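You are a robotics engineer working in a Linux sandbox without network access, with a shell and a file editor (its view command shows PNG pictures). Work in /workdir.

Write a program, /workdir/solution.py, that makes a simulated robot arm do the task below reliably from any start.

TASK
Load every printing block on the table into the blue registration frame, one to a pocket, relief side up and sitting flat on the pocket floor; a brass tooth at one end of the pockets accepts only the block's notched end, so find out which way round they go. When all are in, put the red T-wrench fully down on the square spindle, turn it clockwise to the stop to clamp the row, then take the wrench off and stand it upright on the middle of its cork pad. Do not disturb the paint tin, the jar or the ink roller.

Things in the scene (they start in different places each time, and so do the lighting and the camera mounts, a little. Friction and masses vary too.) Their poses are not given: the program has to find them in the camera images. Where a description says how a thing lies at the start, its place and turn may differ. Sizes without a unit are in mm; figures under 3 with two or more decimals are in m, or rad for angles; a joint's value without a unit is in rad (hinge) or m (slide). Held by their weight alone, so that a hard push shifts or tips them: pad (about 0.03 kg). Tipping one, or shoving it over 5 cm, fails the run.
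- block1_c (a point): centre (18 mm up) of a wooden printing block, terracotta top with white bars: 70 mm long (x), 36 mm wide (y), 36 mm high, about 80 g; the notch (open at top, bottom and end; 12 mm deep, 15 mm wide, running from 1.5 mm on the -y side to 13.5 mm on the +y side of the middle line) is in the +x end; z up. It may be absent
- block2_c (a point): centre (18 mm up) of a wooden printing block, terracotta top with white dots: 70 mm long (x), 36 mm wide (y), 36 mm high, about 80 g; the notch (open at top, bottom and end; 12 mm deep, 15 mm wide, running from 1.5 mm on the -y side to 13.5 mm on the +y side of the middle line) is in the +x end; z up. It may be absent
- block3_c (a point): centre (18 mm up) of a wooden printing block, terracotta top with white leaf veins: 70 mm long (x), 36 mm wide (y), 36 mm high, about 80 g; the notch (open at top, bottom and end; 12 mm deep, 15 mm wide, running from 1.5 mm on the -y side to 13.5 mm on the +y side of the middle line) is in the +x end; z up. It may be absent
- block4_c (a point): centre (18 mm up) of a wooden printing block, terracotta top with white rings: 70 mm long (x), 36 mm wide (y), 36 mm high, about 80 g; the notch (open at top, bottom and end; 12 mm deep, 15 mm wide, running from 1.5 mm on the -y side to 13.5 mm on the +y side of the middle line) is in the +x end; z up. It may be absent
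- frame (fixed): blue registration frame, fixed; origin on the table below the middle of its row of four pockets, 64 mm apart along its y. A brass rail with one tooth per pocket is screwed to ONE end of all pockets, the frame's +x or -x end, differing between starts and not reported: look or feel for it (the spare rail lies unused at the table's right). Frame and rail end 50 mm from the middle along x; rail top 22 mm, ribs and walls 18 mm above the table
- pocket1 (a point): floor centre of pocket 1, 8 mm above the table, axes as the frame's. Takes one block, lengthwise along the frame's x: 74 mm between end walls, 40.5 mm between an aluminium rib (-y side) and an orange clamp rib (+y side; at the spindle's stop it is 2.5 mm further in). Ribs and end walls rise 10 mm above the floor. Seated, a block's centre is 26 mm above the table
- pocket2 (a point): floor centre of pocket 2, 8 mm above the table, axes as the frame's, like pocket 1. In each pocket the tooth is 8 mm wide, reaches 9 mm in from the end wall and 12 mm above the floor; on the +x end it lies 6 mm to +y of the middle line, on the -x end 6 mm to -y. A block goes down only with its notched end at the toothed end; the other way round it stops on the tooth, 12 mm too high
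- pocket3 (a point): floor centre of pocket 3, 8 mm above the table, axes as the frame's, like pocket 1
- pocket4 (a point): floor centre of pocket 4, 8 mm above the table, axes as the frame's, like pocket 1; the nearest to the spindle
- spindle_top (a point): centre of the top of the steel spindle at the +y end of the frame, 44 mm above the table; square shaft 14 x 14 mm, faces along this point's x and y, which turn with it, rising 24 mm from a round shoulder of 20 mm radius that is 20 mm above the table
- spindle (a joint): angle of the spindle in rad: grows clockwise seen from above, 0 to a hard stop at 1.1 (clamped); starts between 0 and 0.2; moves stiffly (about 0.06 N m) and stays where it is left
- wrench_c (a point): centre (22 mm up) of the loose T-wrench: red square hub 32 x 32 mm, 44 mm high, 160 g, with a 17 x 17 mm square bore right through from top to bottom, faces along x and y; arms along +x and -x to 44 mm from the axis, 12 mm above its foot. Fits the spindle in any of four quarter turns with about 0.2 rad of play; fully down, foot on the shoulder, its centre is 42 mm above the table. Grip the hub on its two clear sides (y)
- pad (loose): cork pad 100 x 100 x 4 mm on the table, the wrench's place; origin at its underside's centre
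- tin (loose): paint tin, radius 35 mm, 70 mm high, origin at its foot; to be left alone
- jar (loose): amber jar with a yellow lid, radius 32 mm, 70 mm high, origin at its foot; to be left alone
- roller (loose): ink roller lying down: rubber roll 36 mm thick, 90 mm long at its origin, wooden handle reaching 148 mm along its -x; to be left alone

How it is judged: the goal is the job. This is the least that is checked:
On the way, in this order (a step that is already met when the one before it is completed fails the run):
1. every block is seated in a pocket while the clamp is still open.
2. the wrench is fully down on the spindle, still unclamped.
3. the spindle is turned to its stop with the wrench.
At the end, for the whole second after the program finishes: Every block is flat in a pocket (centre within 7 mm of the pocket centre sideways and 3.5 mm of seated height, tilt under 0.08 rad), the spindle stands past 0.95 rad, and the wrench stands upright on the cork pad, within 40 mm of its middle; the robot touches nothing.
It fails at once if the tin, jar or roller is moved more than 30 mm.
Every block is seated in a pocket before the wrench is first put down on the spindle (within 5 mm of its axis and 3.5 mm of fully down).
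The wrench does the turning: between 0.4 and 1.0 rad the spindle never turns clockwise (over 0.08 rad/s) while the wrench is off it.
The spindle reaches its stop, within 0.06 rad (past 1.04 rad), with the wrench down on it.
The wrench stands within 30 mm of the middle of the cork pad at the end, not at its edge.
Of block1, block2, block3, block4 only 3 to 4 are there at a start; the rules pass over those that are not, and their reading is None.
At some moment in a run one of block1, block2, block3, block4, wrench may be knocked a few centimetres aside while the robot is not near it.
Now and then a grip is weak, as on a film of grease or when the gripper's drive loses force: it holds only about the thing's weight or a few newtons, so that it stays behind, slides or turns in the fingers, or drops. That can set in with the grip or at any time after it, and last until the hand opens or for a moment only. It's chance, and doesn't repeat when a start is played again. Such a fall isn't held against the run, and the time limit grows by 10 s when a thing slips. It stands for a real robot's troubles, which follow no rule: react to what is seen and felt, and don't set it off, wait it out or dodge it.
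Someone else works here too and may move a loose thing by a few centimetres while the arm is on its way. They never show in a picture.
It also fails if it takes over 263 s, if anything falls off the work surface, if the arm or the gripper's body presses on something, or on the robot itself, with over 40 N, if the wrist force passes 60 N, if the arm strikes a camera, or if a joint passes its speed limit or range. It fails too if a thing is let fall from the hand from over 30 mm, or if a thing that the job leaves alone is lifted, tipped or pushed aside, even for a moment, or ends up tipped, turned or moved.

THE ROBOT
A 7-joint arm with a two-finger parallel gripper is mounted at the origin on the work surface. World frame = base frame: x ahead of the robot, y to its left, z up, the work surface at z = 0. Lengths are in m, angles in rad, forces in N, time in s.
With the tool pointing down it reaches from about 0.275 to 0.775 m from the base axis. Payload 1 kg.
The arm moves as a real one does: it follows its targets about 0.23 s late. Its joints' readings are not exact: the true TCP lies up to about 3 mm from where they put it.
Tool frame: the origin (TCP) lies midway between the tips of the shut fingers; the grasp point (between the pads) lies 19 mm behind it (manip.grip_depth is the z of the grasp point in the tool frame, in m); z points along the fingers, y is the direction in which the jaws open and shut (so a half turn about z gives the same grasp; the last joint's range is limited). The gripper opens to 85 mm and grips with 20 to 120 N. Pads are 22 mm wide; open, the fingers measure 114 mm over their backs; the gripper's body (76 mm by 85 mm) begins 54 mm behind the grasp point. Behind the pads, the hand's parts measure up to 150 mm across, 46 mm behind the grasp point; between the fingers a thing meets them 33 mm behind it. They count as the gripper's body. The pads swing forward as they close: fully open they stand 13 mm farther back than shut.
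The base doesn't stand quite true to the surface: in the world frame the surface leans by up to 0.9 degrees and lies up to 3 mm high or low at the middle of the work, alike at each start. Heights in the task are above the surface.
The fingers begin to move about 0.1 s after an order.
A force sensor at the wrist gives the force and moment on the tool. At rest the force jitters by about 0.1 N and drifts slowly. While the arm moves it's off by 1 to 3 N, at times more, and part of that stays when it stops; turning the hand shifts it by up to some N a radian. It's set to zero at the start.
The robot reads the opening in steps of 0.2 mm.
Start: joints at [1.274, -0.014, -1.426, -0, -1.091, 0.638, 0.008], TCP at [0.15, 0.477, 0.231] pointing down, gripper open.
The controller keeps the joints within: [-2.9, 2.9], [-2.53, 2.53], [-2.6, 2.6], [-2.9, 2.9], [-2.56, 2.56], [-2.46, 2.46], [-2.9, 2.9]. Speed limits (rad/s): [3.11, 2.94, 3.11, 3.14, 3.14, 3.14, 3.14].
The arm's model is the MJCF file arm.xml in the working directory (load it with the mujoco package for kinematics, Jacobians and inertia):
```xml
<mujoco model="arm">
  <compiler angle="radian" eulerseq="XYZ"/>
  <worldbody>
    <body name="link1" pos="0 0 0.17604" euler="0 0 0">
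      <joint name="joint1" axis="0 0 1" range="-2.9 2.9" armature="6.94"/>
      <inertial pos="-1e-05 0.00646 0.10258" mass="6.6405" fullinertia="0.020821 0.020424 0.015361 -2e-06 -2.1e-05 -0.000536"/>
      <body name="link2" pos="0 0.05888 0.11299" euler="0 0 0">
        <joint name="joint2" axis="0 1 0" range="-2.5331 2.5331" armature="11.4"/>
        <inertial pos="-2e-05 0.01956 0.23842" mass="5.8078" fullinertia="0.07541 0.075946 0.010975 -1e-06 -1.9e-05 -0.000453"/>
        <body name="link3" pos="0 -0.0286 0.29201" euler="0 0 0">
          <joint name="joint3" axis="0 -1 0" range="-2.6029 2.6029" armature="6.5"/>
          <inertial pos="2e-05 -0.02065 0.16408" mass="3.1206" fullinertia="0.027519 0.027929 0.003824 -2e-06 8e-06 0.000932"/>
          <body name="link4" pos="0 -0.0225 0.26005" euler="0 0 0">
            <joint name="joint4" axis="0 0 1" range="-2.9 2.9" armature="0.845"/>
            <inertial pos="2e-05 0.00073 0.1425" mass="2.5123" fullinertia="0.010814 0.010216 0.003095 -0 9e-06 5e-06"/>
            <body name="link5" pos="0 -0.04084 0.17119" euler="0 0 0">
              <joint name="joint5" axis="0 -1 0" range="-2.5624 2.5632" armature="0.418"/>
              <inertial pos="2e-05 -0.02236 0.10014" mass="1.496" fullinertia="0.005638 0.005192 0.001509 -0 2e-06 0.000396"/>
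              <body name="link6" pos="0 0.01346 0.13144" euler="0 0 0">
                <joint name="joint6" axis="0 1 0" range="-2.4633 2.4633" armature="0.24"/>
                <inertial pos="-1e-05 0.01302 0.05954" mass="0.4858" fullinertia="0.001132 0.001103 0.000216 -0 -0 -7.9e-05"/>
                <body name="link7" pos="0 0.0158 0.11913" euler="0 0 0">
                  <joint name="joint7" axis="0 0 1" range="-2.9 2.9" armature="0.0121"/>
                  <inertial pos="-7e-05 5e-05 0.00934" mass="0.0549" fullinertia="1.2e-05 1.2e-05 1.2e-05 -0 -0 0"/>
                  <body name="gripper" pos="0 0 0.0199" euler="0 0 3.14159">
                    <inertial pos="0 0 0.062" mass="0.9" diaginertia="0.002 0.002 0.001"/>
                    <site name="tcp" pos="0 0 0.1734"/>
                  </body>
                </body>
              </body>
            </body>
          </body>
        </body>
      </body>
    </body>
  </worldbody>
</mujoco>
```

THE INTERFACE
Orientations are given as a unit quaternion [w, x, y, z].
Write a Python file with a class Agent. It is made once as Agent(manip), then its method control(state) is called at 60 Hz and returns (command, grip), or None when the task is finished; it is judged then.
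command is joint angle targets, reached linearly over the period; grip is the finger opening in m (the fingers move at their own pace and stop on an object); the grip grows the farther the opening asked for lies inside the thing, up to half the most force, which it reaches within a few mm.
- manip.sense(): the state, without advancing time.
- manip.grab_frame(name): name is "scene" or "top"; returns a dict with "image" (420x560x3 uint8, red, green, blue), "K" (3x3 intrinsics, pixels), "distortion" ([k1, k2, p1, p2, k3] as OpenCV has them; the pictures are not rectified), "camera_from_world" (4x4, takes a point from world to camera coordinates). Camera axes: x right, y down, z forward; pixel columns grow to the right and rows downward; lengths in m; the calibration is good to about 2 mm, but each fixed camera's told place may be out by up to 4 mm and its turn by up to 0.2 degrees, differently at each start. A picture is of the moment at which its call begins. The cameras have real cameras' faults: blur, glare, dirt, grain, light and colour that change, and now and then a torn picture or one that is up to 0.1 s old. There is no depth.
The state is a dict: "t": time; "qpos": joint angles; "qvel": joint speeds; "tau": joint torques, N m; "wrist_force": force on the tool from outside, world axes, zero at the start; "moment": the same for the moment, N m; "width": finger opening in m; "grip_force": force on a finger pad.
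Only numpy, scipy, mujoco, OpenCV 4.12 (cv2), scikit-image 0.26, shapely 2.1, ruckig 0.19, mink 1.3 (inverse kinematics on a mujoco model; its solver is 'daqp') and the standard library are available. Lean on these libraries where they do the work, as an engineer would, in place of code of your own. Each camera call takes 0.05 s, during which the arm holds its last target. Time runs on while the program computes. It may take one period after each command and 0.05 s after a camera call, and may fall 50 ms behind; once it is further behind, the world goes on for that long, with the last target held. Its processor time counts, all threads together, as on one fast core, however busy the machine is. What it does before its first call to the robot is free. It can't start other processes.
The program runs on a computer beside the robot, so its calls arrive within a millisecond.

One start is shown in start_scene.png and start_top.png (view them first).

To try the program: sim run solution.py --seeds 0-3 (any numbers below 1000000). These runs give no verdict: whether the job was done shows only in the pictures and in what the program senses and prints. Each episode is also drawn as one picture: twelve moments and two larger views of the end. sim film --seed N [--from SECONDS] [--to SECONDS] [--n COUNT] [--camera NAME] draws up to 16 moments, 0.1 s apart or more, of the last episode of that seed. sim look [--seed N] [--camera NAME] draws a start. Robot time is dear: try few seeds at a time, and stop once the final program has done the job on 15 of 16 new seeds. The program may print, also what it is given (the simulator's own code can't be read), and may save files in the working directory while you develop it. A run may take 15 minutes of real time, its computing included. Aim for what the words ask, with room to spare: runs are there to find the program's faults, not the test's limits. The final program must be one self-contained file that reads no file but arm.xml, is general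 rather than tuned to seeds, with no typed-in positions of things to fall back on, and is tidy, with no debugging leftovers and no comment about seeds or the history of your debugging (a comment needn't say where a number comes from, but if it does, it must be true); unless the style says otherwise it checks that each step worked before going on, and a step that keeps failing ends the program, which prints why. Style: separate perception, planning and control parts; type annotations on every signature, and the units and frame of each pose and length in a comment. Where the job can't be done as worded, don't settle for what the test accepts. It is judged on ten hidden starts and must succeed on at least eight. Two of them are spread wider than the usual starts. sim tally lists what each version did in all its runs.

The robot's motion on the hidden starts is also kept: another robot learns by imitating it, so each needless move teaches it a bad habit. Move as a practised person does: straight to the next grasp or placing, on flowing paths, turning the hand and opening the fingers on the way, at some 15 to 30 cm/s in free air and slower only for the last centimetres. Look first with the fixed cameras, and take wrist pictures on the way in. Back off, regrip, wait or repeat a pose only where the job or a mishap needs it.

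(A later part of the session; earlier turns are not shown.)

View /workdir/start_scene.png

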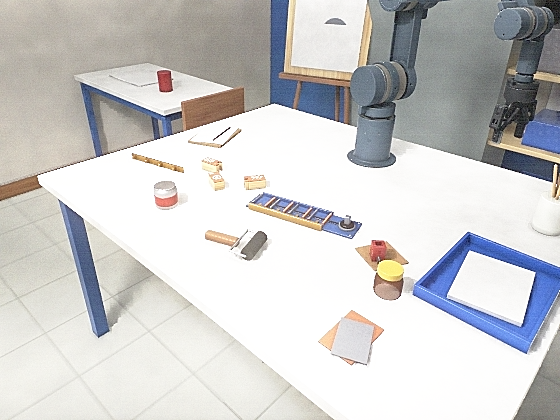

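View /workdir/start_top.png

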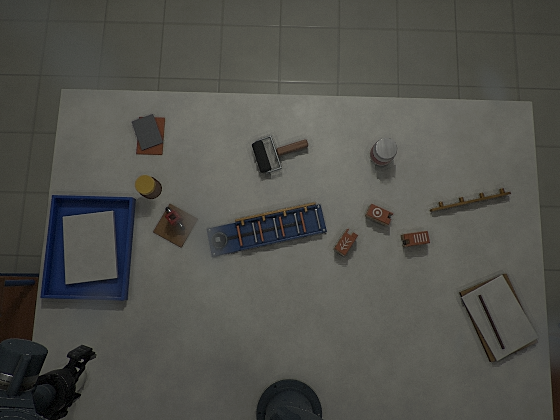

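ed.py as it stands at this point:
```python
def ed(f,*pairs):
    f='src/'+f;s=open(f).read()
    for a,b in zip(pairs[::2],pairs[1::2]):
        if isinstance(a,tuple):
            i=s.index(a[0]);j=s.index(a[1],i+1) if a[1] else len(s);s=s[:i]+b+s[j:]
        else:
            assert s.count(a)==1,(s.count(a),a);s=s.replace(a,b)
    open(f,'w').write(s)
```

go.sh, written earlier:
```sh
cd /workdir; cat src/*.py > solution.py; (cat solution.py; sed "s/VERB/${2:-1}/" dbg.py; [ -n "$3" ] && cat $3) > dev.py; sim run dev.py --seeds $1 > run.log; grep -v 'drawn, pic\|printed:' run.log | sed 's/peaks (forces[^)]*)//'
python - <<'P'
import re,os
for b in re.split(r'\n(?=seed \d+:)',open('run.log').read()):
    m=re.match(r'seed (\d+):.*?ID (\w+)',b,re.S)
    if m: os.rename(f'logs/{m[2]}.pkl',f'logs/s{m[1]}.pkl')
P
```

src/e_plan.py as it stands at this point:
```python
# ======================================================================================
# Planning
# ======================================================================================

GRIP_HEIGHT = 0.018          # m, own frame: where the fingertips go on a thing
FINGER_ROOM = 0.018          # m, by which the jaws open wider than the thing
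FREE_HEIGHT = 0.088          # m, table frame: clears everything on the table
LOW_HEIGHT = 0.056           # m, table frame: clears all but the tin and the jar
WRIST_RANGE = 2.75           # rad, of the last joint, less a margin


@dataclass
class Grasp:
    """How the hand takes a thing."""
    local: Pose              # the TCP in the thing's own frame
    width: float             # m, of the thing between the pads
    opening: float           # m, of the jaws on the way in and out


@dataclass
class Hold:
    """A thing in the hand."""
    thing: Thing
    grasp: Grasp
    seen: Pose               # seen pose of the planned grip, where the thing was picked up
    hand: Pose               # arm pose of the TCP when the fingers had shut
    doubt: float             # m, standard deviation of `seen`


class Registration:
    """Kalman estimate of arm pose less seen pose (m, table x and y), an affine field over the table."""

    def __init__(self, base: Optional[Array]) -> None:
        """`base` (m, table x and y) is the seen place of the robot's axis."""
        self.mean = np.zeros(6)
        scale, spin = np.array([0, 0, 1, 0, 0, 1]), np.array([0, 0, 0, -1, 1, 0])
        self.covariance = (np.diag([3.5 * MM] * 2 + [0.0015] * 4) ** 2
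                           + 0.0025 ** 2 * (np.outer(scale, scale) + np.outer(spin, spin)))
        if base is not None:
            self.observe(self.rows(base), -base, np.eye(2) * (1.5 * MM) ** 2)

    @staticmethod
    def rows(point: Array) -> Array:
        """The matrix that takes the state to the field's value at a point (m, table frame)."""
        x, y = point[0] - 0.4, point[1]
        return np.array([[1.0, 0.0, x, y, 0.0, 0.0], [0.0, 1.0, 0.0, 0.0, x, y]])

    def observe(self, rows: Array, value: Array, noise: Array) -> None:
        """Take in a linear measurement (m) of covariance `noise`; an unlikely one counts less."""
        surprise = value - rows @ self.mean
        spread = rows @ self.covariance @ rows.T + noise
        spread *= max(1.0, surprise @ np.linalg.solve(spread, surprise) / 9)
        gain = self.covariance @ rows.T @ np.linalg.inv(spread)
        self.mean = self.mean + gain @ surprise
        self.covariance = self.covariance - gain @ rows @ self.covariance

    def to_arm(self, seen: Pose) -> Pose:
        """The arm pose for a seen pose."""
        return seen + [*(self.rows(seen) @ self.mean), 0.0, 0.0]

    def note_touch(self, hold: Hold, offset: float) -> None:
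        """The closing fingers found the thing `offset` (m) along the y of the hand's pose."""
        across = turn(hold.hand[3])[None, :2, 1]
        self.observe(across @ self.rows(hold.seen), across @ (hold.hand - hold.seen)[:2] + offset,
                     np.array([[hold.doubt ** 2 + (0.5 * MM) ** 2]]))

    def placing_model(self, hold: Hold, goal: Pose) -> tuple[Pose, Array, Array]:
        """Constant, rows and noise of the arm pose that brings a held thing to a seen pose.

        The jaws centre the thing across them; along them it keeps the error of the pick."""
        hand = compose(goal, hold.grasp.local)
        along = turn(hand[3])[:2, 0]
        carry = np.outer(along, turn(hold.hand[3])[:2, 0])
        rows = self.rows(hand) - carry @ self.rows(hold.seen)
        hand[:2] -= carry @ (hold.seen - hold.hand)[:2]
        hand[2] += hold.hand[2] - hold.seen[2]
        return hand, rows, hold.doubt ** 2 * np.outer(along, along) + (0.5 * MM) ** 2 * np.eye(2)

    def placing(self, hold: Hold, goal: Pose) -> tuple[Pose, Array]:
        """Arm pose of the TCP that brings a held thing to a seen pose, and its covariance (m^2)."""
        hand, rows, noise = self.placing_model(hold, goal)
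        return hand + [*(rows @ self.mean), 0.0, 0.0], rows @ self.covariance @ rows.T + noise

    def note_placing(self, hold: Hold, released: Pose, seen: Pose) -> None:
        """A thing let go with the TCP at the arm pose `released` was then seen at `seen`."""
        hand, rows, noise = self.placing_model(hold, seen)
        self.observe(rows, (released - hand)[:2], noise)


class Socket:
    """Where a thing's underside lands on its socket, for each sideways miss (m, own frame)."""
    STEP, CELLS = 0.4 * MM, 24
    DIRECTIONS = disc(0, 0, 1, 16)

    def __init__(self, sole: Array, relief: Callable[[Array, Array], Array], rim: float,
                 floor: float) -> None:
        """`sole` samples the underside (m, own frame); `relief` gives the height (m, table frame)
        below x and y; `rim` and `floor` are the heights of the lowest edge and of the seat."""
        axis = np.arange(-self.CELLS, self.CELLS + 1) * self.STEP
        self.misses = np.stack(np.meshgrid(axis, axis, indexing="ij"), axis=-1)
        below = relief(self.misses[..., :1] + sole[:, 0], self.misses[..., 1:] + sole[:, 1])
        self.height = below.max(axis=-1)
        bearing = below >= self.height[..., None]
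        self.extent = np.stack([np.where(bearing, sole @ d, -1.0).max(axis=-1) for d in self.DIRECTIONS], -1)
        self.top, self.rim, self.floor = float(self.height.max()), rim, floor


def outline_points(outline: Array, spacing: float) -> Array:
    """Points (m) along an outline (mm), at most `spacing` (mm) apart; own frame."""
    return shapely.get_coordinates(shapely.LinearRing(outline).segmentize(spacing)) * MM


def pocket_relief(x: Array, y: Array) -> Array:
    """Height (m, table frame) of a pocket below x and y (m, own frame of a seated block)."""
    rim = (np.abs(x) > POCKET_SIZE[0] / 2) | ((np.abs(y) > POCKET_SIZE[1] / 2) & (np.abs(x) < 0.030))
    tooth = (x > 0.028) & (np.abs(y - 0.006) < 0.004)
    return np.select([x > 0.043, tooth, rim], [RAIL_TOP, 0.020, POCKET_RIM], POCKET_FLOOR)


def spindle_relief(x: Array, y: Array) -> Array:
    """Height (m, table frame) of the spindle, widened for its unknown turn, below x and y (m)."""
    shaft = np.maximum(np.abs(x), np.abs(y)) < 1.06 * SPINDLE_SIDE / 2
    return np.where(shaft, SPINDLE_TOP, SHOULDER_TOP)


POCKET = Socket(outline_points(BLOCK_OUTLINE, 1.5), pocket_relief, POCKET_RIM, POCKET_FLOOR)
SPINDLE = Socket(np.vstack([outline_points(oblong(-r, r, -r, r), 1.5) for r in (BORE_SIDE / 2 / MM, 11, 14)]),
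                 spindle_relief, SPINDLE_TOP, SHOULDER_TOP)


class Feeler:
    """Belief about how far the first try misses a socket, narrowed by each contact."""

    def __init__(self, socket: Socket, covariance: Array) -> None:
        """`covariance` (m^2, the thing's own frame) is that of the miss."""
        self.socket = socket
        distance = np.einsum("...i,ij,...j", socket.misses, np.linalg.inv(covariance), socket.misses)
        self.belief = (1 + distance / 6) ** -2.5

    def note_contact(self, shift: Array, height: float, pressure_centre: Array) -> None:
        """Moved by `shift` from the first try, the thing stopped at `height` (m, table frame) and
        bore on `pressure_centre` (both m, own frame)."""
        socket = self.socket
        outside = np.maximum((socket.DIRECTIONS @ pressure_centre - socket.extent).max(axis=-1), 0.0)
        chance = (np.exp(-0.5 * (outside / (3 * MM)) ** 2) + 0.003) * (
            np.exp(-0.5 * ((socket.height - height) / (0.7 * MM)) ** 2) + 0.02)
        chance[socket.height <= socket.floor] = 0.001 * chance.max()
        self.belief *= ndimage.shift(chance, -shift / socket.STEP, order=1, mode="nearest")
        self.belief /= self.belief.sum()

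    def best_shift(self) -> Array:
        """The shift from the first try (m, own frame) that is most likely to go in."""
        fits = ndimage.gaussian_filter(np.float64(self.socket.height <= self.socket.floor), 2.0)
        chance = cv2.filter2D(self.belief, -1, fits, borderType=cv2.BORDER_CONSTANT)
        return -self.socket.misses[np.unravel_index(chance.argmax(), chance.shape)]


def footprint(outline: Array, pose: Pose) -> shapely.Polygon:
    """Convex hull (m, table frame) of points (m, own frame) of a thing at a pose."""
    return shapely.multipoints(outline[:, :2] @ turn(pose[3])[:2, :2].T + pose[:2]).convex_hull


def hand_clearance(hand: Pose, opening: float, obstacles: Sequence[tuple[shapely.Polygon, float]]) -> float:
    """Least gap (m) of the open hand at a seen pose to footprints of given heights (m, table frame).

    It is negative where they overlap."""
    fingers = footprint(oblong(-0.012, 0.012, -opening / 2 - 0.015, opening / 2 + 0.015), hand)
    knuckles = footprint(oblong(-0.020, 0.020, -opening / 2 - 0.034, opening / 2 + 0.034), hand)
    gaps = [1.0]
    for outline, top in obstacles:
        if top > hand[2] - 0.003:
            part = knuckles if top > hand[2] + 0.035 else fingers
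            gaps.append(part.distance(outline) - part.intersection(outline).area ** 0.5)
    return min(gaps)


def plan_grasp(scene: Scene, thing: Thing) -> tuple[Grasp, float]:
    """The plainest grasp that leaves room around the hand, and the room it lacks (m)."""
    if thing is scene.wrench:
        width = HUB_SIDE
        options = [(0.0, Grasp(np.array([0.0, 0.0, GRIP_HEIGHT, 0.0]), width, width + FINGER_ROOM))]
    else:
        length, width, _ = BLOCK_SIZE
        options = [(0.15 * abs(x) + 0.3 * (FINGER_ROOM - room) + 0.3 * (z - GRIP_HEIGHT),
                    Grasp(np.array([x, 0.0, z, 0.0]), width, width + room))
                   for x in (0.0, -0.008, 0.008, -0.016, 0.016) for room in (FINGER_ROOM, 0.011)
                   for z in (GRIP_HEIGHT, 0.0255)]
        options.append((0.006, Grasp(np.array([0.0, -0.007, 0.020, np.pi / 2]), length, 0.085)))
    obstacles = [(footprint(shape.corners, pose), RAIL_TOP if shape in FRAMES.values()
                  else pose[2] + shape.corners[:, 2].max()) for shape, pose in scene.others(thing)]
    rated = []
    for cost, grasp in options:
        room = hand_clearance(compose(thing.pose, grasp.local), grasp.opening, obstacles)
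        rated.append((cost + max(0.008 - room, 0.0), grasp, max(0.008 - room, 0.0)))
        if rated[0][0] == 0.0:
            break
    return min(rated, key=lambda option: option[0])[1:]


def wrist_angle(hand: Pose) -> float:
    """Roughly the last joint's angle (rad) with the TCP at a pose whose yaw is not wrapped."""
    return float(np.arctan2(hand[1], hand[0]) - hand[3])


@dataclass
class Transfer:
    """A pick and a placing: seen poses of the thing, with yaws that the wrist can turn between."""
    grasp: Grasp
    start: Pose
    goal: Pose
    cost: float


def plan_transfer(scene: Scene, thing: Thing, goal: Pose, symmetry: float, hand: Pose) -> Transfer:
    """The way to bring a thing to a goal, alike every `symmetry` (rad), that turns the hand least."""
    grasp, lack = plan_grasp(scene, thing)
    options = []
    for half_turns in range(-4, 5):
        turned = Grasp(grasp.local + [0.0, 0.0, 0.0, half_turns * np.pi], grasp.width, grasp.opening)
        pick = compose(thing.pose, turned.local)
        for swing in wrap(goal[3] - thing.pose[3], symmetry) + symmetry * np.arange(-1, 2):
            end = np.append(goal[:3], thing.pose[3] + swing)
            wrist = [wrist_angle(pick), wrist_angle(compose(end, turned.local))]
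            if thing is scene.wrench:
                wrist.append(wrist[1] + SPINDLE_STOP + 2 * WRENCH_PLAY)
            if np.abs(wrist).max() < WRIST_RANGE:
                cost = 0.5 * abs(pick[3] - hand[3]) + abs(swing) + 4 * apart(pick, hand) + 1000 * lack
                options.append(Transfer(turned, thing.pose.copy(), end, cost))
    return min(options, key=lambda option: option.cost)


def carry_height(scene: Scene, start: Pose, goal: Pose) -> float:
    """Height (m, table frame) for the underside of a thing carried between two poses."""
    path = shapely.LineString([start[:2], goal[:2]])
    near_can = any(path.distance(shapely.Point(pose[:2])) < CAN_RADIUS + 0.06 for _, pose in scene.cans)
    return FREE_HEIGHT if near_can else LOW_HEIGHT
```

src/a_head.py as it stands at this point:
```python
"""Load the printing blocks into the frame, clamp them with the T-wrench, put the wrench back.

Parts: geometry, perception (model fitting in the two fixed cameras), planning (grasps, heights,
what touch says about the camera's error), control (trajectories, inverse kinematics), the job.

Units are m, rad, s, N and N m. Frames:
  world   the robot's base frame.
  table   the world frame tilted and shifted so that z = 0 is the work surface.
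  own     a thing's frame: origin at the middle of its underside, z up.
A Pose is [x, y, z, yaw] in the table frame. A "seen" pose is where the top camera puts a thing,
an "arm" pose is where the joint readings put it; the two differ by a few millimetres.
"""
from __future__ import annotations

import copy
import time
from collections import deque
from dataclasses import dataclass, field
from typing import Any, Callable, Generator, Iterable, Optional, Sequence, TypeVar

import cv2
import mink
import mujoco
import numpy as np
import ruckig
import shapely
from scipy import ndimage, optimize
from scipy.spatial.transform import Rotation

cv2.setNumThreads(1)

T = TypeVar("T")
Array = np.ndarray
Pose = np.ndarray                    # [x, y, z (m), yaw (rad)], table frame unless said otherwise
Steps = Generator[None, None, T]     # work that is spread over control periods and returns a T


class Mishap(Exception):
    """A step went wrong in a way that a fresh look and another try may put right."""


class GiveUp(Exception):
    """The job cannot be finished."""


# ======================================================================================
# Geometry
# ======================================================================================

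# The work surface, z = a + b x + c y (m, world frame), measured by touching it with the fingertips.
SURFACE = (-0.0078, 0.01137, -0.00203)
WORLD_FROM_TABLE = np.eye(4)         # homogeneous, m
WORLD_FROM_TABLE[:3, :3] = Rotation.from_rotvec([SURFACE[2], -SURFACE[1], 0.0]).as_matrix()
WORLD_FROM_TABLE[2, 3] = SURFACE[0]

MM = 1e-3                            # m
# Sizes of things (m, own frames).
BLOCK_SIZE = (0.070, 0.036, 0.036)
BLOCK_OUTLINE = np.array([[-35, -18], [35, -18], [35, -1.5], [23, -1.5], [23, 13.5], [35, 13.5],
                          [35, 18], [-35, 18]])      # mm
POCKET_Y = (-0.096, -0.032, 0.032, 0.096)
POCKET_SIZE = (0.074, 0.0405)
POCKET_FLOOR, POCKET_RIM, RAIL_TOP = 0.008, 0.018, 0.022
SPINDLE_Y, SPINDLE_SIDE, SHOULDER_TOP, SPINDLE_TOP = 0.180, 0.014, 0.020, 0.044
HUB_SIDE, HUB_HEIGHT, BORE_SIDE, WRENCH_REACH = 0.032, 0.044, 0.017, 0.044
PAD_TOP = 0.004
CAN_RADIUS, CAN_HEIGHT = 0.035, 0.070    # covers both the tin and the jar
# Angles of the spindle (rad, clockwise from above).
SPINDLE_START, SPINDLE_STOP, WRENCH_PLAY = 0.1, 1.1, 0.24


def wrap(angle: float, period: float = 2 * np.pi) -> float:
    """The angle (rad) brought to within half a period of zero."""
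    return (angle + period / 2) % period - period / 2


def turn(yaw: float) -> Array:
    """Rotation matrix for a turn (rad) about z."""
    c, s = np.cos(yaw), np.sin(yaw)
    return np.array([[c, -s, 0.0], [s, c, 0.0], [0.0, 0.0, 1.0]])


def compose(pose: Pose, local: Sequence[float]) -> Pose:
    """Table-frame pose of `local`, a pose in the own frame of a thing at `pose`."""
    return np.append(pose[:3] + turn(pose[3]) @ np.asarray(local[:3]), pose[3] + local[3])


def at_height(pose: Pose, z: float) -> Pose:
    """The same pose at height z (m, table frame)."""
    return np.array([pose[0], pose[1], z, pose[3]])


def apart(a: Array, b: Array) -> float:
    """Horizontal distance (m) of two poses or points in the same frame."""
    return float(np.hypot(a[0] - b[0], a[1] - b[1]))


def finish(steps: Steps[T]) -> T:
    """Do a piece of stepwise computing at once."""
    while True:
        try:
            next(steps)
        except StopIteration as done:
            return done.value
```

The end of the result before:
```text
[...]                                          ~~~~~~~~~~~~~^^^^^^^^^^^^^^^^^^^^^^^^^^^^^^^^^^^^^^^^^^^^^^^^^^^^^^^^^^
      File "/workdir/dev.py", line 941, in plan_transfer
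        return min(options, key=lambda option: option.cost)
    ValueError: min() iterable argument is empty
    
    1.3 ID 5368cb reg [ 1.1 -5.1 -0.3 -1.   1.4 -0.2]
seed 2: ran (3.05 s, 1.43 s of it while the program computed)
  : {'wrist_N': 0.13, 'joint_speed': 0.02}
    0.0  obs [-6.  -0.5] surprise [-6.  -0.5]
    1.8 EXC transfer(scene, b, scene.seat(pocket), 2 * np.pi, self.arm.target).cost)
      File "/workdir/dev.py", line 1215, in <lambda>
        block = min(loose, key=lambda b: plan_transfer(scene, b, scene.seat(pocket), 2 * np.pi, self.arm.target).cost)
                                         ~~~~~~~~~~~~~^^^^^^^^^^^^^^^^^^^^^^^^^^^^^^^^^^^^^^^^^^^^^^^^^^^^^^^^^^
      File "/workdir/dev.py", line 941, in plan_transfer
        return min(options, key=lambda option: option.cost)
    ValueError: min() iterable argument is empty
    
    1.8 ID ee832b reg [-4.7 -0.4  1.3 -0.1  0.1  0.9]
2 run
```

```bash
cd /workdir; python - <<'E'
from ed import ed
ed('e_plan.py','WRIST_RANGE = 2.75','WRIST_RANGE = 2.83',('def plan_grasp','    if thing is scene.wrench:'),'''def rate_grasps(scene: Scene, thing: Thing) -> list[tuple[Grasp, float, float]]:
    """The ways to take a thing, each with its awkwardness and the room around the hand (both m)."""
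''','[0.0, -0.007, 0.020, np.pi / 2]','[0.0, -0.006, 0.012, np.pi / 2]','options.append((0.006,','options.append((0.004,',
('    rated = []','def wrist_angle'),'''    return [(grasp, cost, hand_clearance(compose(thing.pose, grasp.local), grasp.opening, obstacles))
            for cost, grasp in options]


''','''    goal: Pose
    cost''','''    goal: Pose
    room: float              # m, around the hand at the pick
    cost''',('    grasp, lack = plan_grasp','    return min(options, key=lambda option: option.cost)'),'''    options = []
    swings = wrap(goal[3] - thing.pose[3], symmetry) + symmetry * np.arange(-1, 2)
    tightening = (SPINDLE_STOP + 2 * WRENCH_PLAY) * (thing is scene.wrench)
    for grasp, awkwardness, room in rate_grasps(scene, thing):
        pick = compose(thing.pose, grasp.local)
        at_pick, at_goal = wrist_angle(pick), wrist_angle(np.append(goal[:3], pick[3]))
        effort = 1000 * (awkwardness + max(0.008 - room, 0.0)) + 4 * apart(pick, hand)
        for flip, swing in itertools.product(np.pi * (round(at_pick / np.pi) + np.arange(-1, 2)), swings):
            placed = at_goal - flip - swing
            if max(abs(at_pick - flip), abs(placed) + 0.02, abs(placed + tightening)) < WRIST_RANGE:
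                options.append(Transfer(
                    replace(grasp, local=grasp.local + [0.0, 0.0, 0.0, flip]), thing.pose.copy(),
                    np.append(goal[:3], thing.pose[3] + swing), room,
                    effort + 0.5 * abs(pick[3] + flip - hand[3]) + abs(swing)))
''')
ed('a_head.py','import time\n','import itertools\nimport time\n','dataclass, field','dataclass, field, replace')
E
bash go.sh 1-2
```

```text
seed 1: ran (55.18 s, 0.99 s of it while the program computed)
  : {'wrist_N': 44.47, 'joint_speed': 0.53}; upsets: ['block3 knocked at 39.3 s']
    0.0  obs [ 1.4 -6.6] surprise [ 1.4 -6.6]
    5.8  obs [-3.9] surprise [-0.5]
    5.8 picked the block with dots [ 517.5  -97.3    0.  4184. ] [    0.      0.     18.  -3141.6] 0.03465 59
    8.6  CONTACT at [-0.3 -0.1] h 17.5 cop [33.9 -9. ] next [-2.8  1.6]
    10.8 inserted [ 3.5 -1.4  0.1 -0. ] [-1.8  0.4  5.4  0.1  0.2 -0. ]
    13.3  seat miss [ 1.5 -1.2  0.  -1.4]
    13.3  obs [ 7.3 -4.9] surprise [ 2.1 -0.2]
    14.0  obs [-5.7] surprise [0.6]
    14.0 picked the block with leaf [ 517.1 -265.2    0.  3657.7] [    0.      0.     18.  -3141.6] 0.03465 59
    17.5 inserted [-0.1  0.   0.2  0. ] [-2.3  0.2  4.7  0.   0.3 -0. ]
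    21.4  seat miss [-0.1 -0.2  0.  -6.7]
    21.4  obs [ 3.4 -5. ] surprise [0.  0.2]
    22.2  obs [4.5] surprise [0.2]
    22.2 picked the block with rings [ 339.7 -392.     0.  5742.2] [    0.      0.     18.  -9424.8] 0.03465 59
    26.4  CONTACT at [-0.5 -0. ] h 17.8 cop [32.6  1.1] next [-3.6 -0.4]
    27.5  CONTACT at [-1.9 -0.2] h 17.0 cop [36.  -0.5] next [-4.4 -0.4]
    28.6  CONTACT at [-3.  -0.2] h 16.5 cop [33.3 -7.7] next [-5.2 -0.8]
    30.6 inserted [6.6 1.1 0.5 0.1] [-2.3  0.2  6.1 -0.   0.2  0. ]
    33.3  seat miss [  1.5   0.5   0.  -11.4]
    33.3  obs [12.1 -4.2] surprise [5.1 0.5]
    34.0  obs [1.2] surprise [-0.2]
    34.0 picked the block with bars [493.6  42.9   0.  215.9] [    0.     -6.     12.  -1570.8] 0.06885 57
    38.2 inserted [-0.1 -0.1  0.3  0.1] [-1.6  0.9  6.6  0.1  0.1  0. ]
    41.5  seat miss [-0.7 -0.3  0.   0.1]
    41.5  obs [  4. -10.] surprise [0.7 0.1]
    42.3  obs [-3.5] surprise [0.1]
    42.3 picked the wrench [ 304.6  333.3    4.  2769.3] [    0.      0.     18.  -3141.6] 0.031049999999999998 59
    46.1 inserted [ 0.2 -0.   0.2 -0.2] [-1.6  0.6  3.5  0.   0.2 -0. ]
    STOP -0.09632228591876557
    53.9 ID 5368cb reg [ 2.4 -5.2  3.6 -1.2  1.7  2.8]
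seed 2: ran (42.43 s, 1.41 s of it while the program computed)
  : {'wrist_N': 29.96, 'joint_speed': 0.48}; upsets: ['block1 was moved 19 mm at 4.0 s']
    0.0  obs [-6.  -0.5] surprise [-6.  -0.5]
    6.1  track the block with bars top True [16.8 -8.9  0.   2.5]
    6.7  obs [-3.8] surprise [0.7]
    6.7 picked the block with rings [ 555.8 -248.7    0.  1745.4] [    0.      0.     18.  -3141.6] 0.03465 59
    10.0 inserted [-0.1  0.   0.2 -0. ] [-2.1  0.3  7.   0.   0.3 -0. ]
    13.3  seat miss [-1.  -1.5  0.  -2.5]
    13.3  obs [-2.8  1.3] surprise [0.9 1.5]
    14.1  obs [-1.2] surprise [1.5]
    14.1 picked the block with bars [ 457.6 -132.5    0.   441. ] [    0.      0.     18.  -3141.6] 0.034874999999999996 58
    18.2 inserted [-0.1  0.   0.1  0. ] [-2.1  0.3  6.5  0.   0.3 -0. ]
    21.9  seat miss [ 0.5 -0.2  0.  -2.9]
    21.9  obs [-7.9  1.3] surprise [-0.6  0.3]
    22.7  obs [1.4] surprise [0.1]
    22.7 picked the block with leaf [ 379.2 -291.9    0.  -299.1] [    0.      0.     18.  -3141.6] 0.034874999999999996 59
    27.2 inserted [-0.1  0.   0.2  0.1] [-2.1  0.4  7.2 -0.   0.3 -0. ]
    29.9  seat miss [-0.1  0.2  0.   4.5]
    29.9  obs [-8.1  1.1] surprise [-0.  -0.2]
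    30.7  obs [5.5] surprise [0.5]
    30.7 picked the wrench [ 391.3  278.2    4.  1523.6] [ 0.  0. 18.  0.] 0.031049999999999998 59
    33.9 inserted [ 0.3  0.2  0.1 -0.3] [-1.  -0.3  3.5 -0.   0.1 -0. ]
    STOP -0.09249881734192755
    41.1 ID ee832b reg [-4.6  0.4  1.8 -2.5  2.9  1.8]
2 run
```

View /workdir/pics/film_31_1.png

```bash
cd /workdir; ls pics; cat > lg.py <<'E'
import pickle,sys,numpy as np
np.set_printoptions(precision=1,suppress=True,linewidth=200,floatmode='fixed')
L,S=pickle.load(open(f'logs/s{sys.argv[1]}.pkl','rb'));a,b,n=map(float,sys.argv[2:5])
for l in [l for l in L if a<=l['t']<=b][::int(n)]: print(f"{l['t']:.2f}",*(l['target']*[1e3,1e3,1e3,100]).round(1),'|',*(l['pose']*[1e3,1e3,1e3,100]).round(1),'|',*l['wrist_force'].round(1),'|',*l['moment'].round(2),'|',round(l['width']*1e3,1),round(l['grip_force']))
E
python lg.py 1 20.5 29 7; python lg.py 1 46 54 10
```

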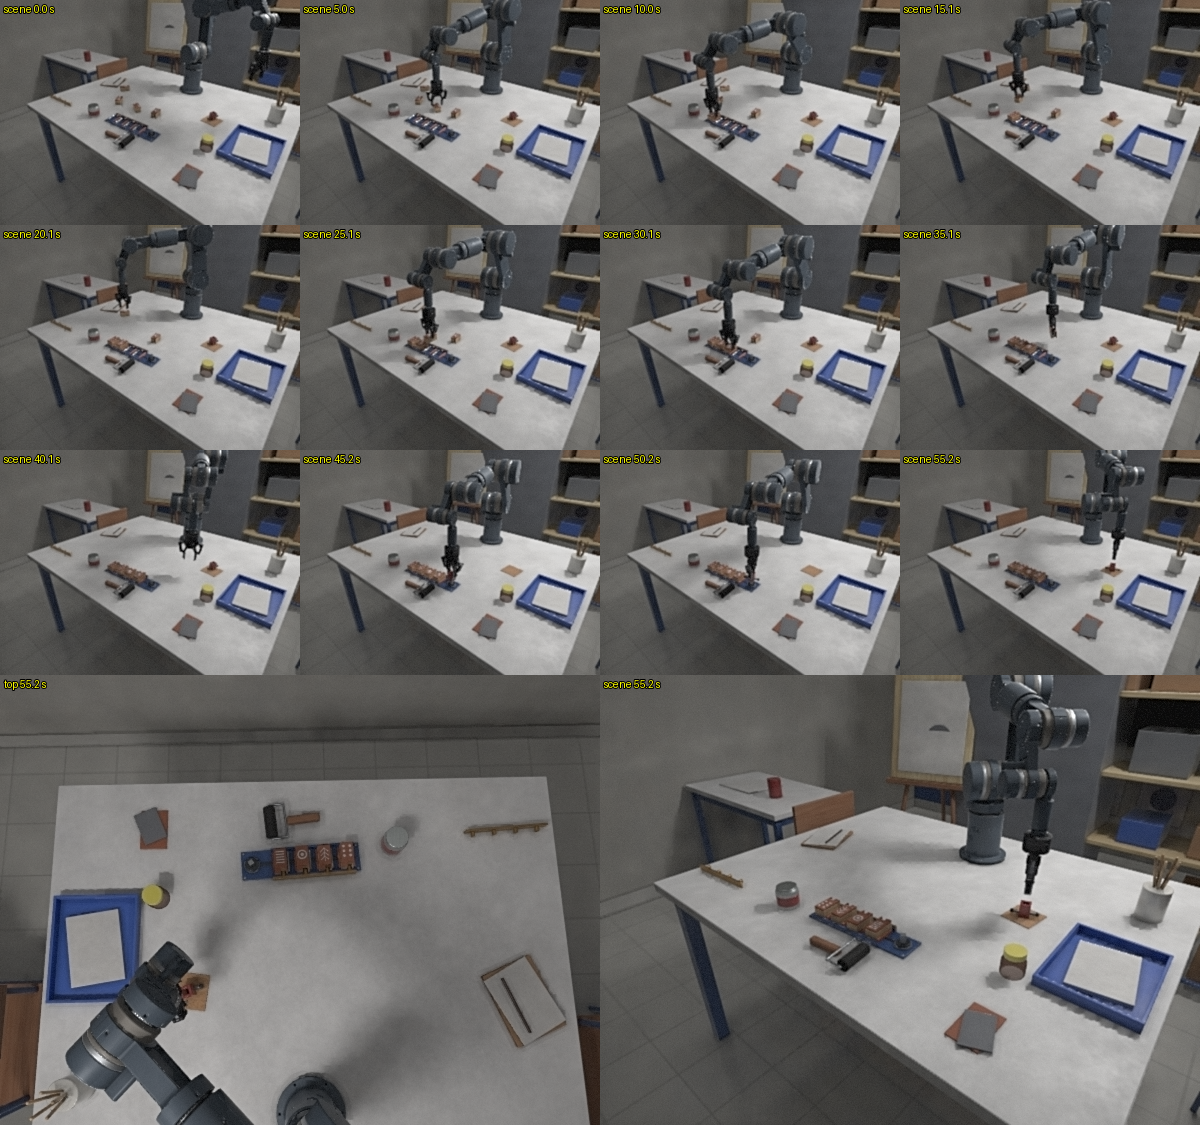

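```text
film_27_1.png
film_27_2.png
film_27_3.png
film_29_1.png
film_29_2.png
film_31_1.png
film_31_2.png
20.51 341.5 -398.1 87.2 -368.3 | 353.8 -390.5 92.3 -355.9 | 0.8 0.9 0.4 | -0.02 0.03 -0.01 | 54.0 0
20.68 341.5 -398.1 78.4 -368.3 | 345.3 -398.0 92.4 -364.6 | -0.1 0.3 0.5 | -0.02 0.02 -0.01 | 54.0 0
20.79 341.5 -398.1 64.1 -368.3 | 344.0 -398.7 90.2 -366.7 | 0.0 1.1 1.3 | 0.02 0.02 -0.0 | 54.0 0
20.91 341.5 -398.1 50.4 -368.3 | 343.6 -399.3 80.8 -367.6 | -0.7 -0.4 0.0 | 0.01 0.01 -0.01 | 54.0 0
21.02 341.5 -398.1 36.4 -368.3 | 342.2 -398.3 65.8 -368.0 | 0.4 1.1 0.0 | 0.01 0.01 -0.01 | 54.0 0
21.14 341.5 -398.1 23.3 -368.3 | 341.5 -397.8 50.7 -368.1 | 0.0 0.9 -0.9 | 0.01 0.01 -0.01 | 54.0 0
21.26 341.5 -398.1 18.1 -368.3 | 341.4 -397.9 36.8 -368.2 | -0.1 1.1 -0.5 | 0.01 0.01 -0.01 | 54.0 0
21.43 341.5 -398.1 18.0 -368.3 | 340.9 -397.4 22.5 -368.2 | 0.4 0.6 -0.2 | 0.01 0.01 -0.01 | 54.0 0
21.54 341.5 -398.1 18.0 -368.3 | 341.2 -397.8 19.6 -368.2 | 0.2 0.8 -0.2 | 0.01 0.0 -0.01 | 54.0 0
21.66 341.5 -398.1 18.0 -368.3 | 341.7 -398.4 19.2 -368.3 | 0.2 0.8 0.1 | -0.0 0.01 -0.01 | 52.4 0
21.77 341.5 -398.1 18.0 -368.3 | 341.8 -398.5 18.9 -368.3 | 0.4 0.6 -0.0 | 0.01 0.01 -0.01 | 45.4 0
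21.89 341.5 -398.1 18.0 -368.3 | 341.7 -398.3 18.5 -368.3 | 0.1 0.5 -0.1 | 0.0 0.01 -0.02 | 38.5 0
22.01 341.5 -398.1 18.0 -368.3 | 341.7 -398.4 18.6 -368.3 | -2.5 3.7 26.3 | 0.58 0.47 -0.01 | 34.6 59
22.12 341.5 -398.1 18.0 -368.3 | 341.7 -398.4 18.6 -368.3 | -2.8 3.7 26.0 | 0.59 0.45 0.0 | 34.6 59
22.24 341.5 -398.1 19.3 -368.3 | 341.7 -398.4 18.6 -368.3 | -2.6 3.7 26.1 | 0.59 0.45 0.01 | 34.6 59
22.36 341.5 -398.1 30.5 -368.3 | 341.7 -398.4 18.6 -368.3 | -2.5 3.8 26.3 | 0.59 0.45 -0.0 | 34.6 59
22.48 341.5 -398.1 50.5 -368.3 | 341.6 -398.3 18.8 -368.3 | 0.6 0.6 -1.8 | -0.01 -0.01 -0.01 | 34.6 60
22.59 343.2 -396.4 68.2 -367.2 | 338.4 -394.4 25.5 -368.3 | 0.7 1.9 -1.2 | 0.05 0.06 -0.01 | 34.6 60
22.71 353.6 -385.9 74.4 -360.6 | 340.1 -396.2 45.6 -368.2 | -0.3 -0.5 -0.5 | 0.0 0.0 -0.02 | 34.6 60
22.82 370.4 -366.9 74.6 -347.3 | 345.5 -396.6 64.4 -365.8 | 0.2 -0.2 0.7 | -0.07 0.06 -0.02 | 34.6 60
22.94 387.7 -346.4 74.6 -328.4 | 356.5 -385.6 72.0 -358.2 | -0.2 1.0 0.6 | -0.01 0.05 -0.01 | 34.6 60
23.06 405.0 -325.9 74.6 -308.6 | 372.5 -369.2 75.4 -345.1 | -0.0 0.5 -1.3 | -0.01 0.02 -0.01 | 34.6 60
23.18 422.3 -305.5 74.6 -288.8 | 390.3 -350.6 77.5 -328.1 | 1.8 0.3 -0.7 | -0.0 0.02 -0.01 | 34.6 60
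23.29 439.6 -285.0 74.6 -268.9 | 407.7 -330.3 77.9 -309.4 | 0.2 0.6 0.4 | 0.0 -0.01 -0.02 | 34.6 60
23.41 456.9 -264.5 74.6 -249.1 | 423.6 -308.5 77.8 -290.0 | -0.9 1.1 0.5 | 0.0 0.01 -0.02 | 34.6 60
23.52 474.2 -244.0 74.6 -229.3 | 439.1 -286.6 78.2 -270.4 | 0.2 0.6 -1.9 | 0.01 0.02 -0.02 | 34.6 60
23.64 491.5 -223.5 74.6 -209.4 | 456.5 -266.0 78.8 -250.6 | -1.9 0.9 -1.5 | -0.0 0.01 -0.01 | 34.6 60
23.76 508.8 -203.0 74.6 -189.6 | 474.0 -245.3 78.9 -230.8 | -0.2 0.8 -0.3 | 0.01 0.01 -0.01 | 34.6 60
23.88 526.1 -182.6 74.6 -169.8 | 491.2 -224.6 78.9 -211.0 | -0.2 1.6 -0.7 | 0.0 0.02 -0.02 | 34.6 60
23.99 543.4 -162.1 74.6 -149.9 | 508.6 -204.0 79.0 -191.1 | 1.2 3.4 -0.3 | -0.0 0.01 -0.02 | 34.6 60
24.11 560.7 -141.6 74.6 -130.1 | 525.8 -183.3 79.0 -171.3 | -0.8 0.8 -0.5 | 0.0 0.01 -0.01 | 34.6 60
24.23 578.0 -121.1 74.6 -110.3 | 543.1 -162.6 79.2 -151.5 | -1.6 1.1 -0.3 | 0.01 0.02 -0.02 | 34.6 60
24.34 595.3 -100.6 74.6 -90.4 | 560.3 -142.2 79.3 -131.6 | 0.5 -2.9 -0.5 | -0.0 0.01 -0.01 | 34.6 60
24.46 612.6 -80.2 74.6 -70.6 | 577.5 -121.8 79.4 -111.8 | 0.1 -0.1 0.1 | -0.01 0.01 -0.01 | 34.6 60
24.57 629.9 -59.7 74.6 -50.8 | 594.8 -101.3 79.5 -92.0 | -1.3 -0.3 -1.7 | -0.0 0.02 -0.01 | 34.6 60
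24.69 647.2 -39.2 74.6 -31.0 | 612.0 -80.9 79.6 -72.1 | -0.5 1.0 -1.9 | -0.0 0.01 -0.0 | 34.6 60
24.81 664.5 -18.7 74.6 -12.5 | 629.3 -60.4 79.8 -52.3 | 0.6 1.0 -1.4 | -0.0 0.01 -0.0 | 34.6 60
24.93 681.0 -0.3 74.6 0.1 | 646.6 -39.9 79.9 -33.0 | -0.2 0.1 -1.0 | -0.0 0.01 -0.0 | 34.6 60
25.04 690.2 9.0 73.8 5.9 | 663.7 -19.9 80.1 -16.3 | -0.5 0.4 -0.4 | 0.01 0.01 -0.01 | 34.6 60
25.16 691.4 10.2 65.1 6.6 | 678.7 -3.3 79.9 -4.4 | 0.9 0.8 -0.5 | 0.04 -0.02 0.0 | 34.6 60
25.27 691.4 10.2 51.4 6.6 | 687.8 6.1 77.3 2.0 | 0.4 0.7 0.1 | 0.04 -0.03 0.0 | 34.6 60
25.39 691.4 10.2 44.3 6.6 | 690.3 8.8 68.1 4.7 | -1.5 0.3 -0.8 | 0.0 0.01 0.0 | 34.6 60
25.51 691.4 10.2 42.7 6.6 | 691.9 9.3 57.6 5.8 | 0.1 0.4 -1.9 | -0.01 -0.02 -0.0 | 34.6 60
25.62 691.4 10.2 41.2 6.6 | 691.8 9.6 49.4 6.2 | -0.1 -0.2 -1.4 | -0.0 0.01 0.0 | 34.6 60
25.74 691.4 10.2 39.6 6.6 | 691.4 9.9 44.9 6.4 | -0.5 -0.4 -1.2 | -0.0 0.01 -0.0 | 34.6 60
25.86 691.4 10.2 38.1 6.6 | 691.6 10.0 42.6 6.5 | -0.4 0.3 -0.7 | -0.0 0.01 0.0 | 34.6 60
25.98 691.4 10.2 36.6 6.6 | 691.7 10.1 40.6 6.6 | -0.4 0.3 -1.1 | -0.0 0.01 -0.0 | 34.6 60
26.09 691.4 10.2 35.1 6.6 | 691.5 10.2 38.7 6.6 | 0.1 -0.1 -0.6 | 0.0 -0.01 -0.0 | 34.6 60
26.21 691.4 10.2 33.6 6.6 | 691.6 10.2 36.9 6.6 | 0.4 0.3 -0.8 | -0.0 -0.07 0.0 | 34.6 60
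26.32 691.4 10.2 36.0 6.6 | 691.9 10.2 36.4 6.6 | -0.2 0.4 9.3 | 0.04 0.38 -0.01 | 34.6 61
26.44 691.4 10.2 36.0 6.6 | 691.9 10.2 36.4 6.6 | -0.6 0.2 9.1 | 0.03 0.4 0.0 | 34.6 61
26.56 691.4 10.2 37.8 6.6 | 691.9 10.2 36.4 6.6 | -0.7 0.2 9.0 | 0.04 0.4 0.01 | 34.6 61
26.68 691.4 10.2 38.4 6.6 | 691.9 10.2 36.4 6.6 | -0.6 0.2 9.3 | 0.03 0.4 -0.0 | 34.6 61
26.79 693.7 10.5 38.4 6.6 | 691.9 10.2 36.4 6.6 | -0.5 0.3 9.2 | 0.04 0.4 -0.0 | 34.6 61
26.91 694.9 10.8 38.4 6.6 | 691.9 10.2 36.4 6.6 | -1.5 0.1 9.0 | 0.04 0.56 0.01 | 34.6 61
27.02 694.9 10.8 38.4 6.6 | 692.1 10.3 36.2 6.6 | -3.0 -0.1 9.1 | -0.07 0.9 0.02 | 34.6 61
27.14 694.9 10.8 37.4 6.6 | 692.8 10.5 36.2 6.7 | -3.0 -0.3 8.9 | -0.07 0.89 0.01 | 34.6 61
27.26 694.9 10.8 35.9 6.6 | 693.0 10.5 36.0 6.7 | -3.4 -0.8 11.0 | -0.12 1.0 0.02 | 34.6 61
27.38 694.9 10.8 35.3 6.6 | 693.1 10.5 35.8 6.7 | -3.1 -0.5 15.0 | -0.09 1.11 0.01 | 34.6 62
27.49 694.9 10.8 35.3 6.6 | 693.3 10.5 35.6 6.7 | -3.9 -0.3 19.0 | -0.05 1.39 0.02 | 34.6 62
27.61 694.9 10.8 36.0 6.6 | 693.3 10.6 35.5 6.7 | -3.8 -0.3 20.0 | -0.05 1.49 0.02 | 34.6 62
27.73 694.9 10.8 37.5 6.6 | 693.3 10.5 35.5 6.7 | -4.6 -0.2 19.4 | -0.06 1.6 0.01 | 34.6 62
27.84 695.5 10.8 37.5 6.6 | 693.3 10.5 35.6 6.7 | -5.3 -0.3 17.9 | -0.07 1.68 0.01 | 34.6 62
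27.96 695.7 10.9 37.5 6.6 | 693.4 10.6 35.8 6.7 | -4.8 0.2 14.1 | 0.03 1.43 0.01 | 34.6 62
28.07 695.7 10.9 37.4 6.6 | 693.8 10.6 35.9 6.7 | -4.0 0.0 12.4 | 0.02 1.27 -0.0 | 34.6 61
28.19 695.7 10.9 35.9 6.6 | 693.9 10.6 35.8 6.7 | -4.0 0.3 12.6 | 0.02 1.26 -0.0 | 34.6 61
28.31 695.7 10.9 34.4 6.6 | 693.9 10.6 35.7 6.7 | -3.2 0.2 15.7 | 0.03 1.17 0.0 | 34.6 62
28.43 695.7 10.9 34.9 6.6 | 694.0 10.6 35.4 6.7 | -3.7 -0.2 20.1 | 0.05 1.4 0.0 | 34.6 62
28.54 695.7 10.9 34.9 6.6 | 694.4 10.6 35.1 6.7 | -2.1 -0.9 19.4 | -0.07 1.09 0.02 | 34.6 62
28.66 695.7 10.9 36.0 6.6 | 694.4 10.6 35.1 6.7 | -2.2 -0.4 19.1 | -0.07 1.14 0.02 | 34.6 62
28.77 695.7 10.9 37.0 6.6 | 694.4 10.6 35.0 6.7 | -2.5 -0.7 19.1 | -0.06 1.16 0.02 | 34.6 62
28.89 696.4 11.3 37.0 6.6 | 694.4 10.6 35.1 6.7 | -4.6 -0.4 17.0 | -0.08 1.54 0.02 | 34.6 62
46.01 682.8 158.6 37.7 -3.4 | 683.0 158.8 39.9 -3.4 | -0.4 -0.2 -2.0 | -0.01 0.01 -0.0 | 31.0 59
46.17 682.8 158.6 38.5 -3.6 | 683.1 158.6 38.7 -3.4 | -1.5 0.1 3.7 | -0.05 0.15 -0.01 | 31.0 60
46.34 682.8 158.6 39.2 -10.9 | 683.2 158.6 38.7 -3.6 | -0.9 0.1 3.4 | -0.06 0.09 0.01 | 31.0 60
46.51 682.8 158.6 39.2 -25.7 | 683.3 158.6 38.7 -8.8 | -1.0 0.2 4.2 | -0.08 0.02 0.01 | 31.0 60
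46.67 682.8 158.6 39.2 -40.7 | 683.4 158.6 38.7 -20.2 | -1.0 0.3 3.3 | -0.06 0.04 0.01 | 31.0 60
46.84 682.8 158.6 39.2 -55.7 | 683.3 158.5 38.7 -34.3 | -3.2 -3.9 5.4 | -0.93 0.62 0.04 | 31.0 60
47.01 682.7 158.6 39.2 -70.7 | 683.3 158.5 38.7 -49.1 | -5.4 -2.5 6.9 | -0.57 0.85 0.06 | 31.0 60
47.17 682.5 158.6 39.2 -85.7 | 683.3 158.4 38.7 -64.0 | -4.1 -1.7 6.1 | -0.46 0.68 0.06 | 31.0 60
47.34 682.4 158.6 39.2 -100.7 | 683.3 158.4 38.7 -79.0 | -3.2 -1.9 7.5 | -0.4 0.59 0.06 | 31.0 60
47.51 682.4 158.6 39.2 -115.3 | 683.3 158.4 38.7 -94.0 | -2.1 -1.0 7.0 | -0.33 0.48 0.07 | 31.0 60
47.67 682.4 158.6 39.2 -121.6 | 683.2 158.4 38.7 -108.4 | -3.2 -1.4 7.5 | -0.32 0.47 0.07 | 31.0 60
47.84 682.3 158.6 39.2 -120.6 | 683.2 158.4 38.7 -117.4 | -2.9 -1.2 8.6 | -0.32 0.47 0.05 | 31.0 61
48.01 682.3 158.6 39.2 -123.4 | 683.3 158.4 38.7 -120.0 | -2.7 -1.1 9.3 | -0.32 0.47 0.04 | 31.0 61
48.17 682.3 158.6 39.2 -126.8 | 683.2 158.4 38.7 -122.3 | -2.7 -1.0 9.1 | -0.33 0.47 0.05 | 31.0 61
48.34 682.2 158.6 39.2 -130.1 | 683.2 158.4 38.7 -125.3 | -3.1 -1.5 10.1 | -0.33 0.48 0.05 | 31.0 61
48.51 682.2 158.6 39.2 -133.4 | 683.3 158.4 38.7 -128.6 | -3.1 -0.9 10.5 | -0.33 0.48 0.05 | 31.0 61
48.67 682.1 158.6 39.2 -136.8 | 683.2 158.4 38.7 -131.8 | -3.4 -1.0 10.6 | -0.24 0.52 0.13 | 31.0 61
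48.84 682.1 158.6 39.2 -140.1 | 683.3 158.4 38.7 -135.1 | -3.3 -0.9 11.9 | -0.26 0.52 0.3 | 31.0 61
49.01 682.0 158.6 39.2 -136.7 | 683.2 158.4 38.7 -138.3 | -3.0 -1.0 12.2 | -0.29 0.53 0.46 | 31.0 61
49.17 682.0 158.6 39.2 -129.4 | 683.2 158.4 38.7 -137.5 | -3.3 -0.8 12.3 | -0.26 0.54 0.17 | 31.0 61
49.34 682.0 158.6 39.2 -122.9 | 683.2 158.4 38.7 -132.2 | -3.5 -0.4 12.3 | -0.2 0.55 -0.0 | 31.0 61
49.51 682.0 158.6 40.0 -122.6 | 683.4 158.5 38.7 -126.2 | -2.8 0.0 12.1 | -0.05 0.47 -0.04 | 31.0 61
49.67 682.0 158.6 49.0 -122.6 | 683.5 158.5 38.7 -123.7 | -2.0 0.2 11.6 | -0.02 0.26 -0.04 | 31.0 61
49.84 682.0 158.6 59.0 -122.6 | 682.7 158.3 38.9 -123.0 | 5.7 2.5 -3.0 | 0.42 -1.2 0.03 | 31.0 60
50.01 681.7 158.7 70.0 -122.6 | 682.6 158.3 46.5 -122.9 | 5.0 3.1 -2.5 | 0.42 -1.13 0.03 | 31.0 60
50.17 669.8 164.6 74.5 -122.6 | 682.4 158.2 57.3 -122.8 | 4.9 2.6 -2.9 | 0.41 -1.09 0.03 | 31.0 60
50.34 636.6 180.8 74.5 -122.6 | 675.2 159.7 68.1 -123.1 | -0.3 0.2 -1.8 | -0.08 -0.03 -0.01 | 31.0 60
50.51 594.8 201.3 74.5 -122.6 | 650.0 172.7 71.1 -123.1 | -0.6 -0.6 -1.7 | -0.03 -0.05 -0.01 | 31.0 60
50.67 552.9 221.9 74.5 -122.6 | 612.2 191.7 71.6 -123.0 | 1.2 0.8 -2.1 | -0.0 -0.0 -0.02 | 31.0 60
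50.84 511.0 242.4 74.5 -122.6 | 571.2 212.4 72.3 -123.0 | -0.6 0.1 -1.3 | 0.0 0.01 -0.01 | 31.0 60
51.01 469.1 263.0 74.5 -122.6 | 529.4 233.3 72.6 -123.0 | -1.2 0.4 -1.0 | -0.0 0.01 -0.01 | 31.0 60
51.17 427.2 283.5 74.5 -122.6 | 487.4 254.1 72.7 -123.0 | -1.3 1.9 -1.9 | 0.0 0.0 -0.01 | 31.0 60
51.34 385.3 304.0 74.5 -122.6 | 445.3 275.0 72.8 -123.0 | 0.1 0.8 -1.4 | 0.0 0.0 -0.01 | 31.0 60
51.51 346.5 323.1 74.5 -122.6 | 403.3 295.8 72.9 -123.0 | 0.8 -1.1 -1.3 | 0.02 0.01 -0.01 | 31.0 60
51.67 326.5 332.9 74.1 -122.6 | 363.3 315.3 72.9 -122.9 | -0.3 0.5 -1.9 | 0.03 0.05 -0.02 | 31.0 60
51.84 324.1 334.0 59.7 -122.6 | 336.2 328.3 72.6 -122.7 | -0.8 0.1 -0.1 | 0.02 0.09 -0.02 | 31.0 60
52.01 324.1 334.0 34.5 -122.6 | 327.0 332.5 65.8 -122.7 | -1.7 -0.5 -0.7 | -0.04 0.07 -0.01 | 31.0 60
52.17 324.1 334.0 26.5 -122.6 | 325.8 333.9 46.4 -122.8 | -1.2 0.6 -1.4 | 0.01 0.0 -0.02 | 31.0 60
52.34 324.1 334.0 24.3 -122.6 | 323.6 332.6 30.3 -122.8 | -0.1 0.9 -2.3 | -0.0 0.02 -0.0 | 31.0 60
52.51 324.1 334.0 22.1 -122.6 | 324.4 334.0 26.4 -122.7 | -1.3 0.7 -1.6 | 0.0 0.0 -0.0 | 31.0 60
52.67 324.1 334.0 20.0 -122.6 | 324.5 334.3 23.8 -122.7 | -0.8 0.3 -1.3 | -0.01 0.01 -0.01 | 31.0 60
52.89 324.1 334.0 21.9 -122.6 | 324.4 334.3 22.2 -122.6 | -1.4 0.4 -0.3 | -0.04 0.05 -0.01 | 34.6 0
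53.06 324.1 334.0 29.9 -122.6 | 324.5 334.4 21.8 -122.6 | -0.7 0.5 0.2 | -0.0 0.02 -0.01 | 50.0 0
53.23 324.1 334.0 57.5 -122.6 | 323.1 332.9 22.5 -122.6 | 0.0 0.5 -0.4 | 0.02 0.0 -0.01 | 50.0 0
53.39 324.1 334.0 83.0 -122.6 | 321.8 331.4 42.5 -122.6 | -1.1 0.4 0.4 | 0.0 0.01 -0.02 | 50.0 0
53.56 324.1 334.0 88.0 -122.6 | 325.4 335.2 72.7 -122.6 | 0.1 1.3 0.3 | 0.01 0.0 -0.01 | 50.0 0
53.73 324.1 334.0 88.0 -122.6 | 325.2 335.0 85.0 -122.6 | -0.8 0.9 0.5 | -0.0 0.01 -0.01 | 50.0 0
```

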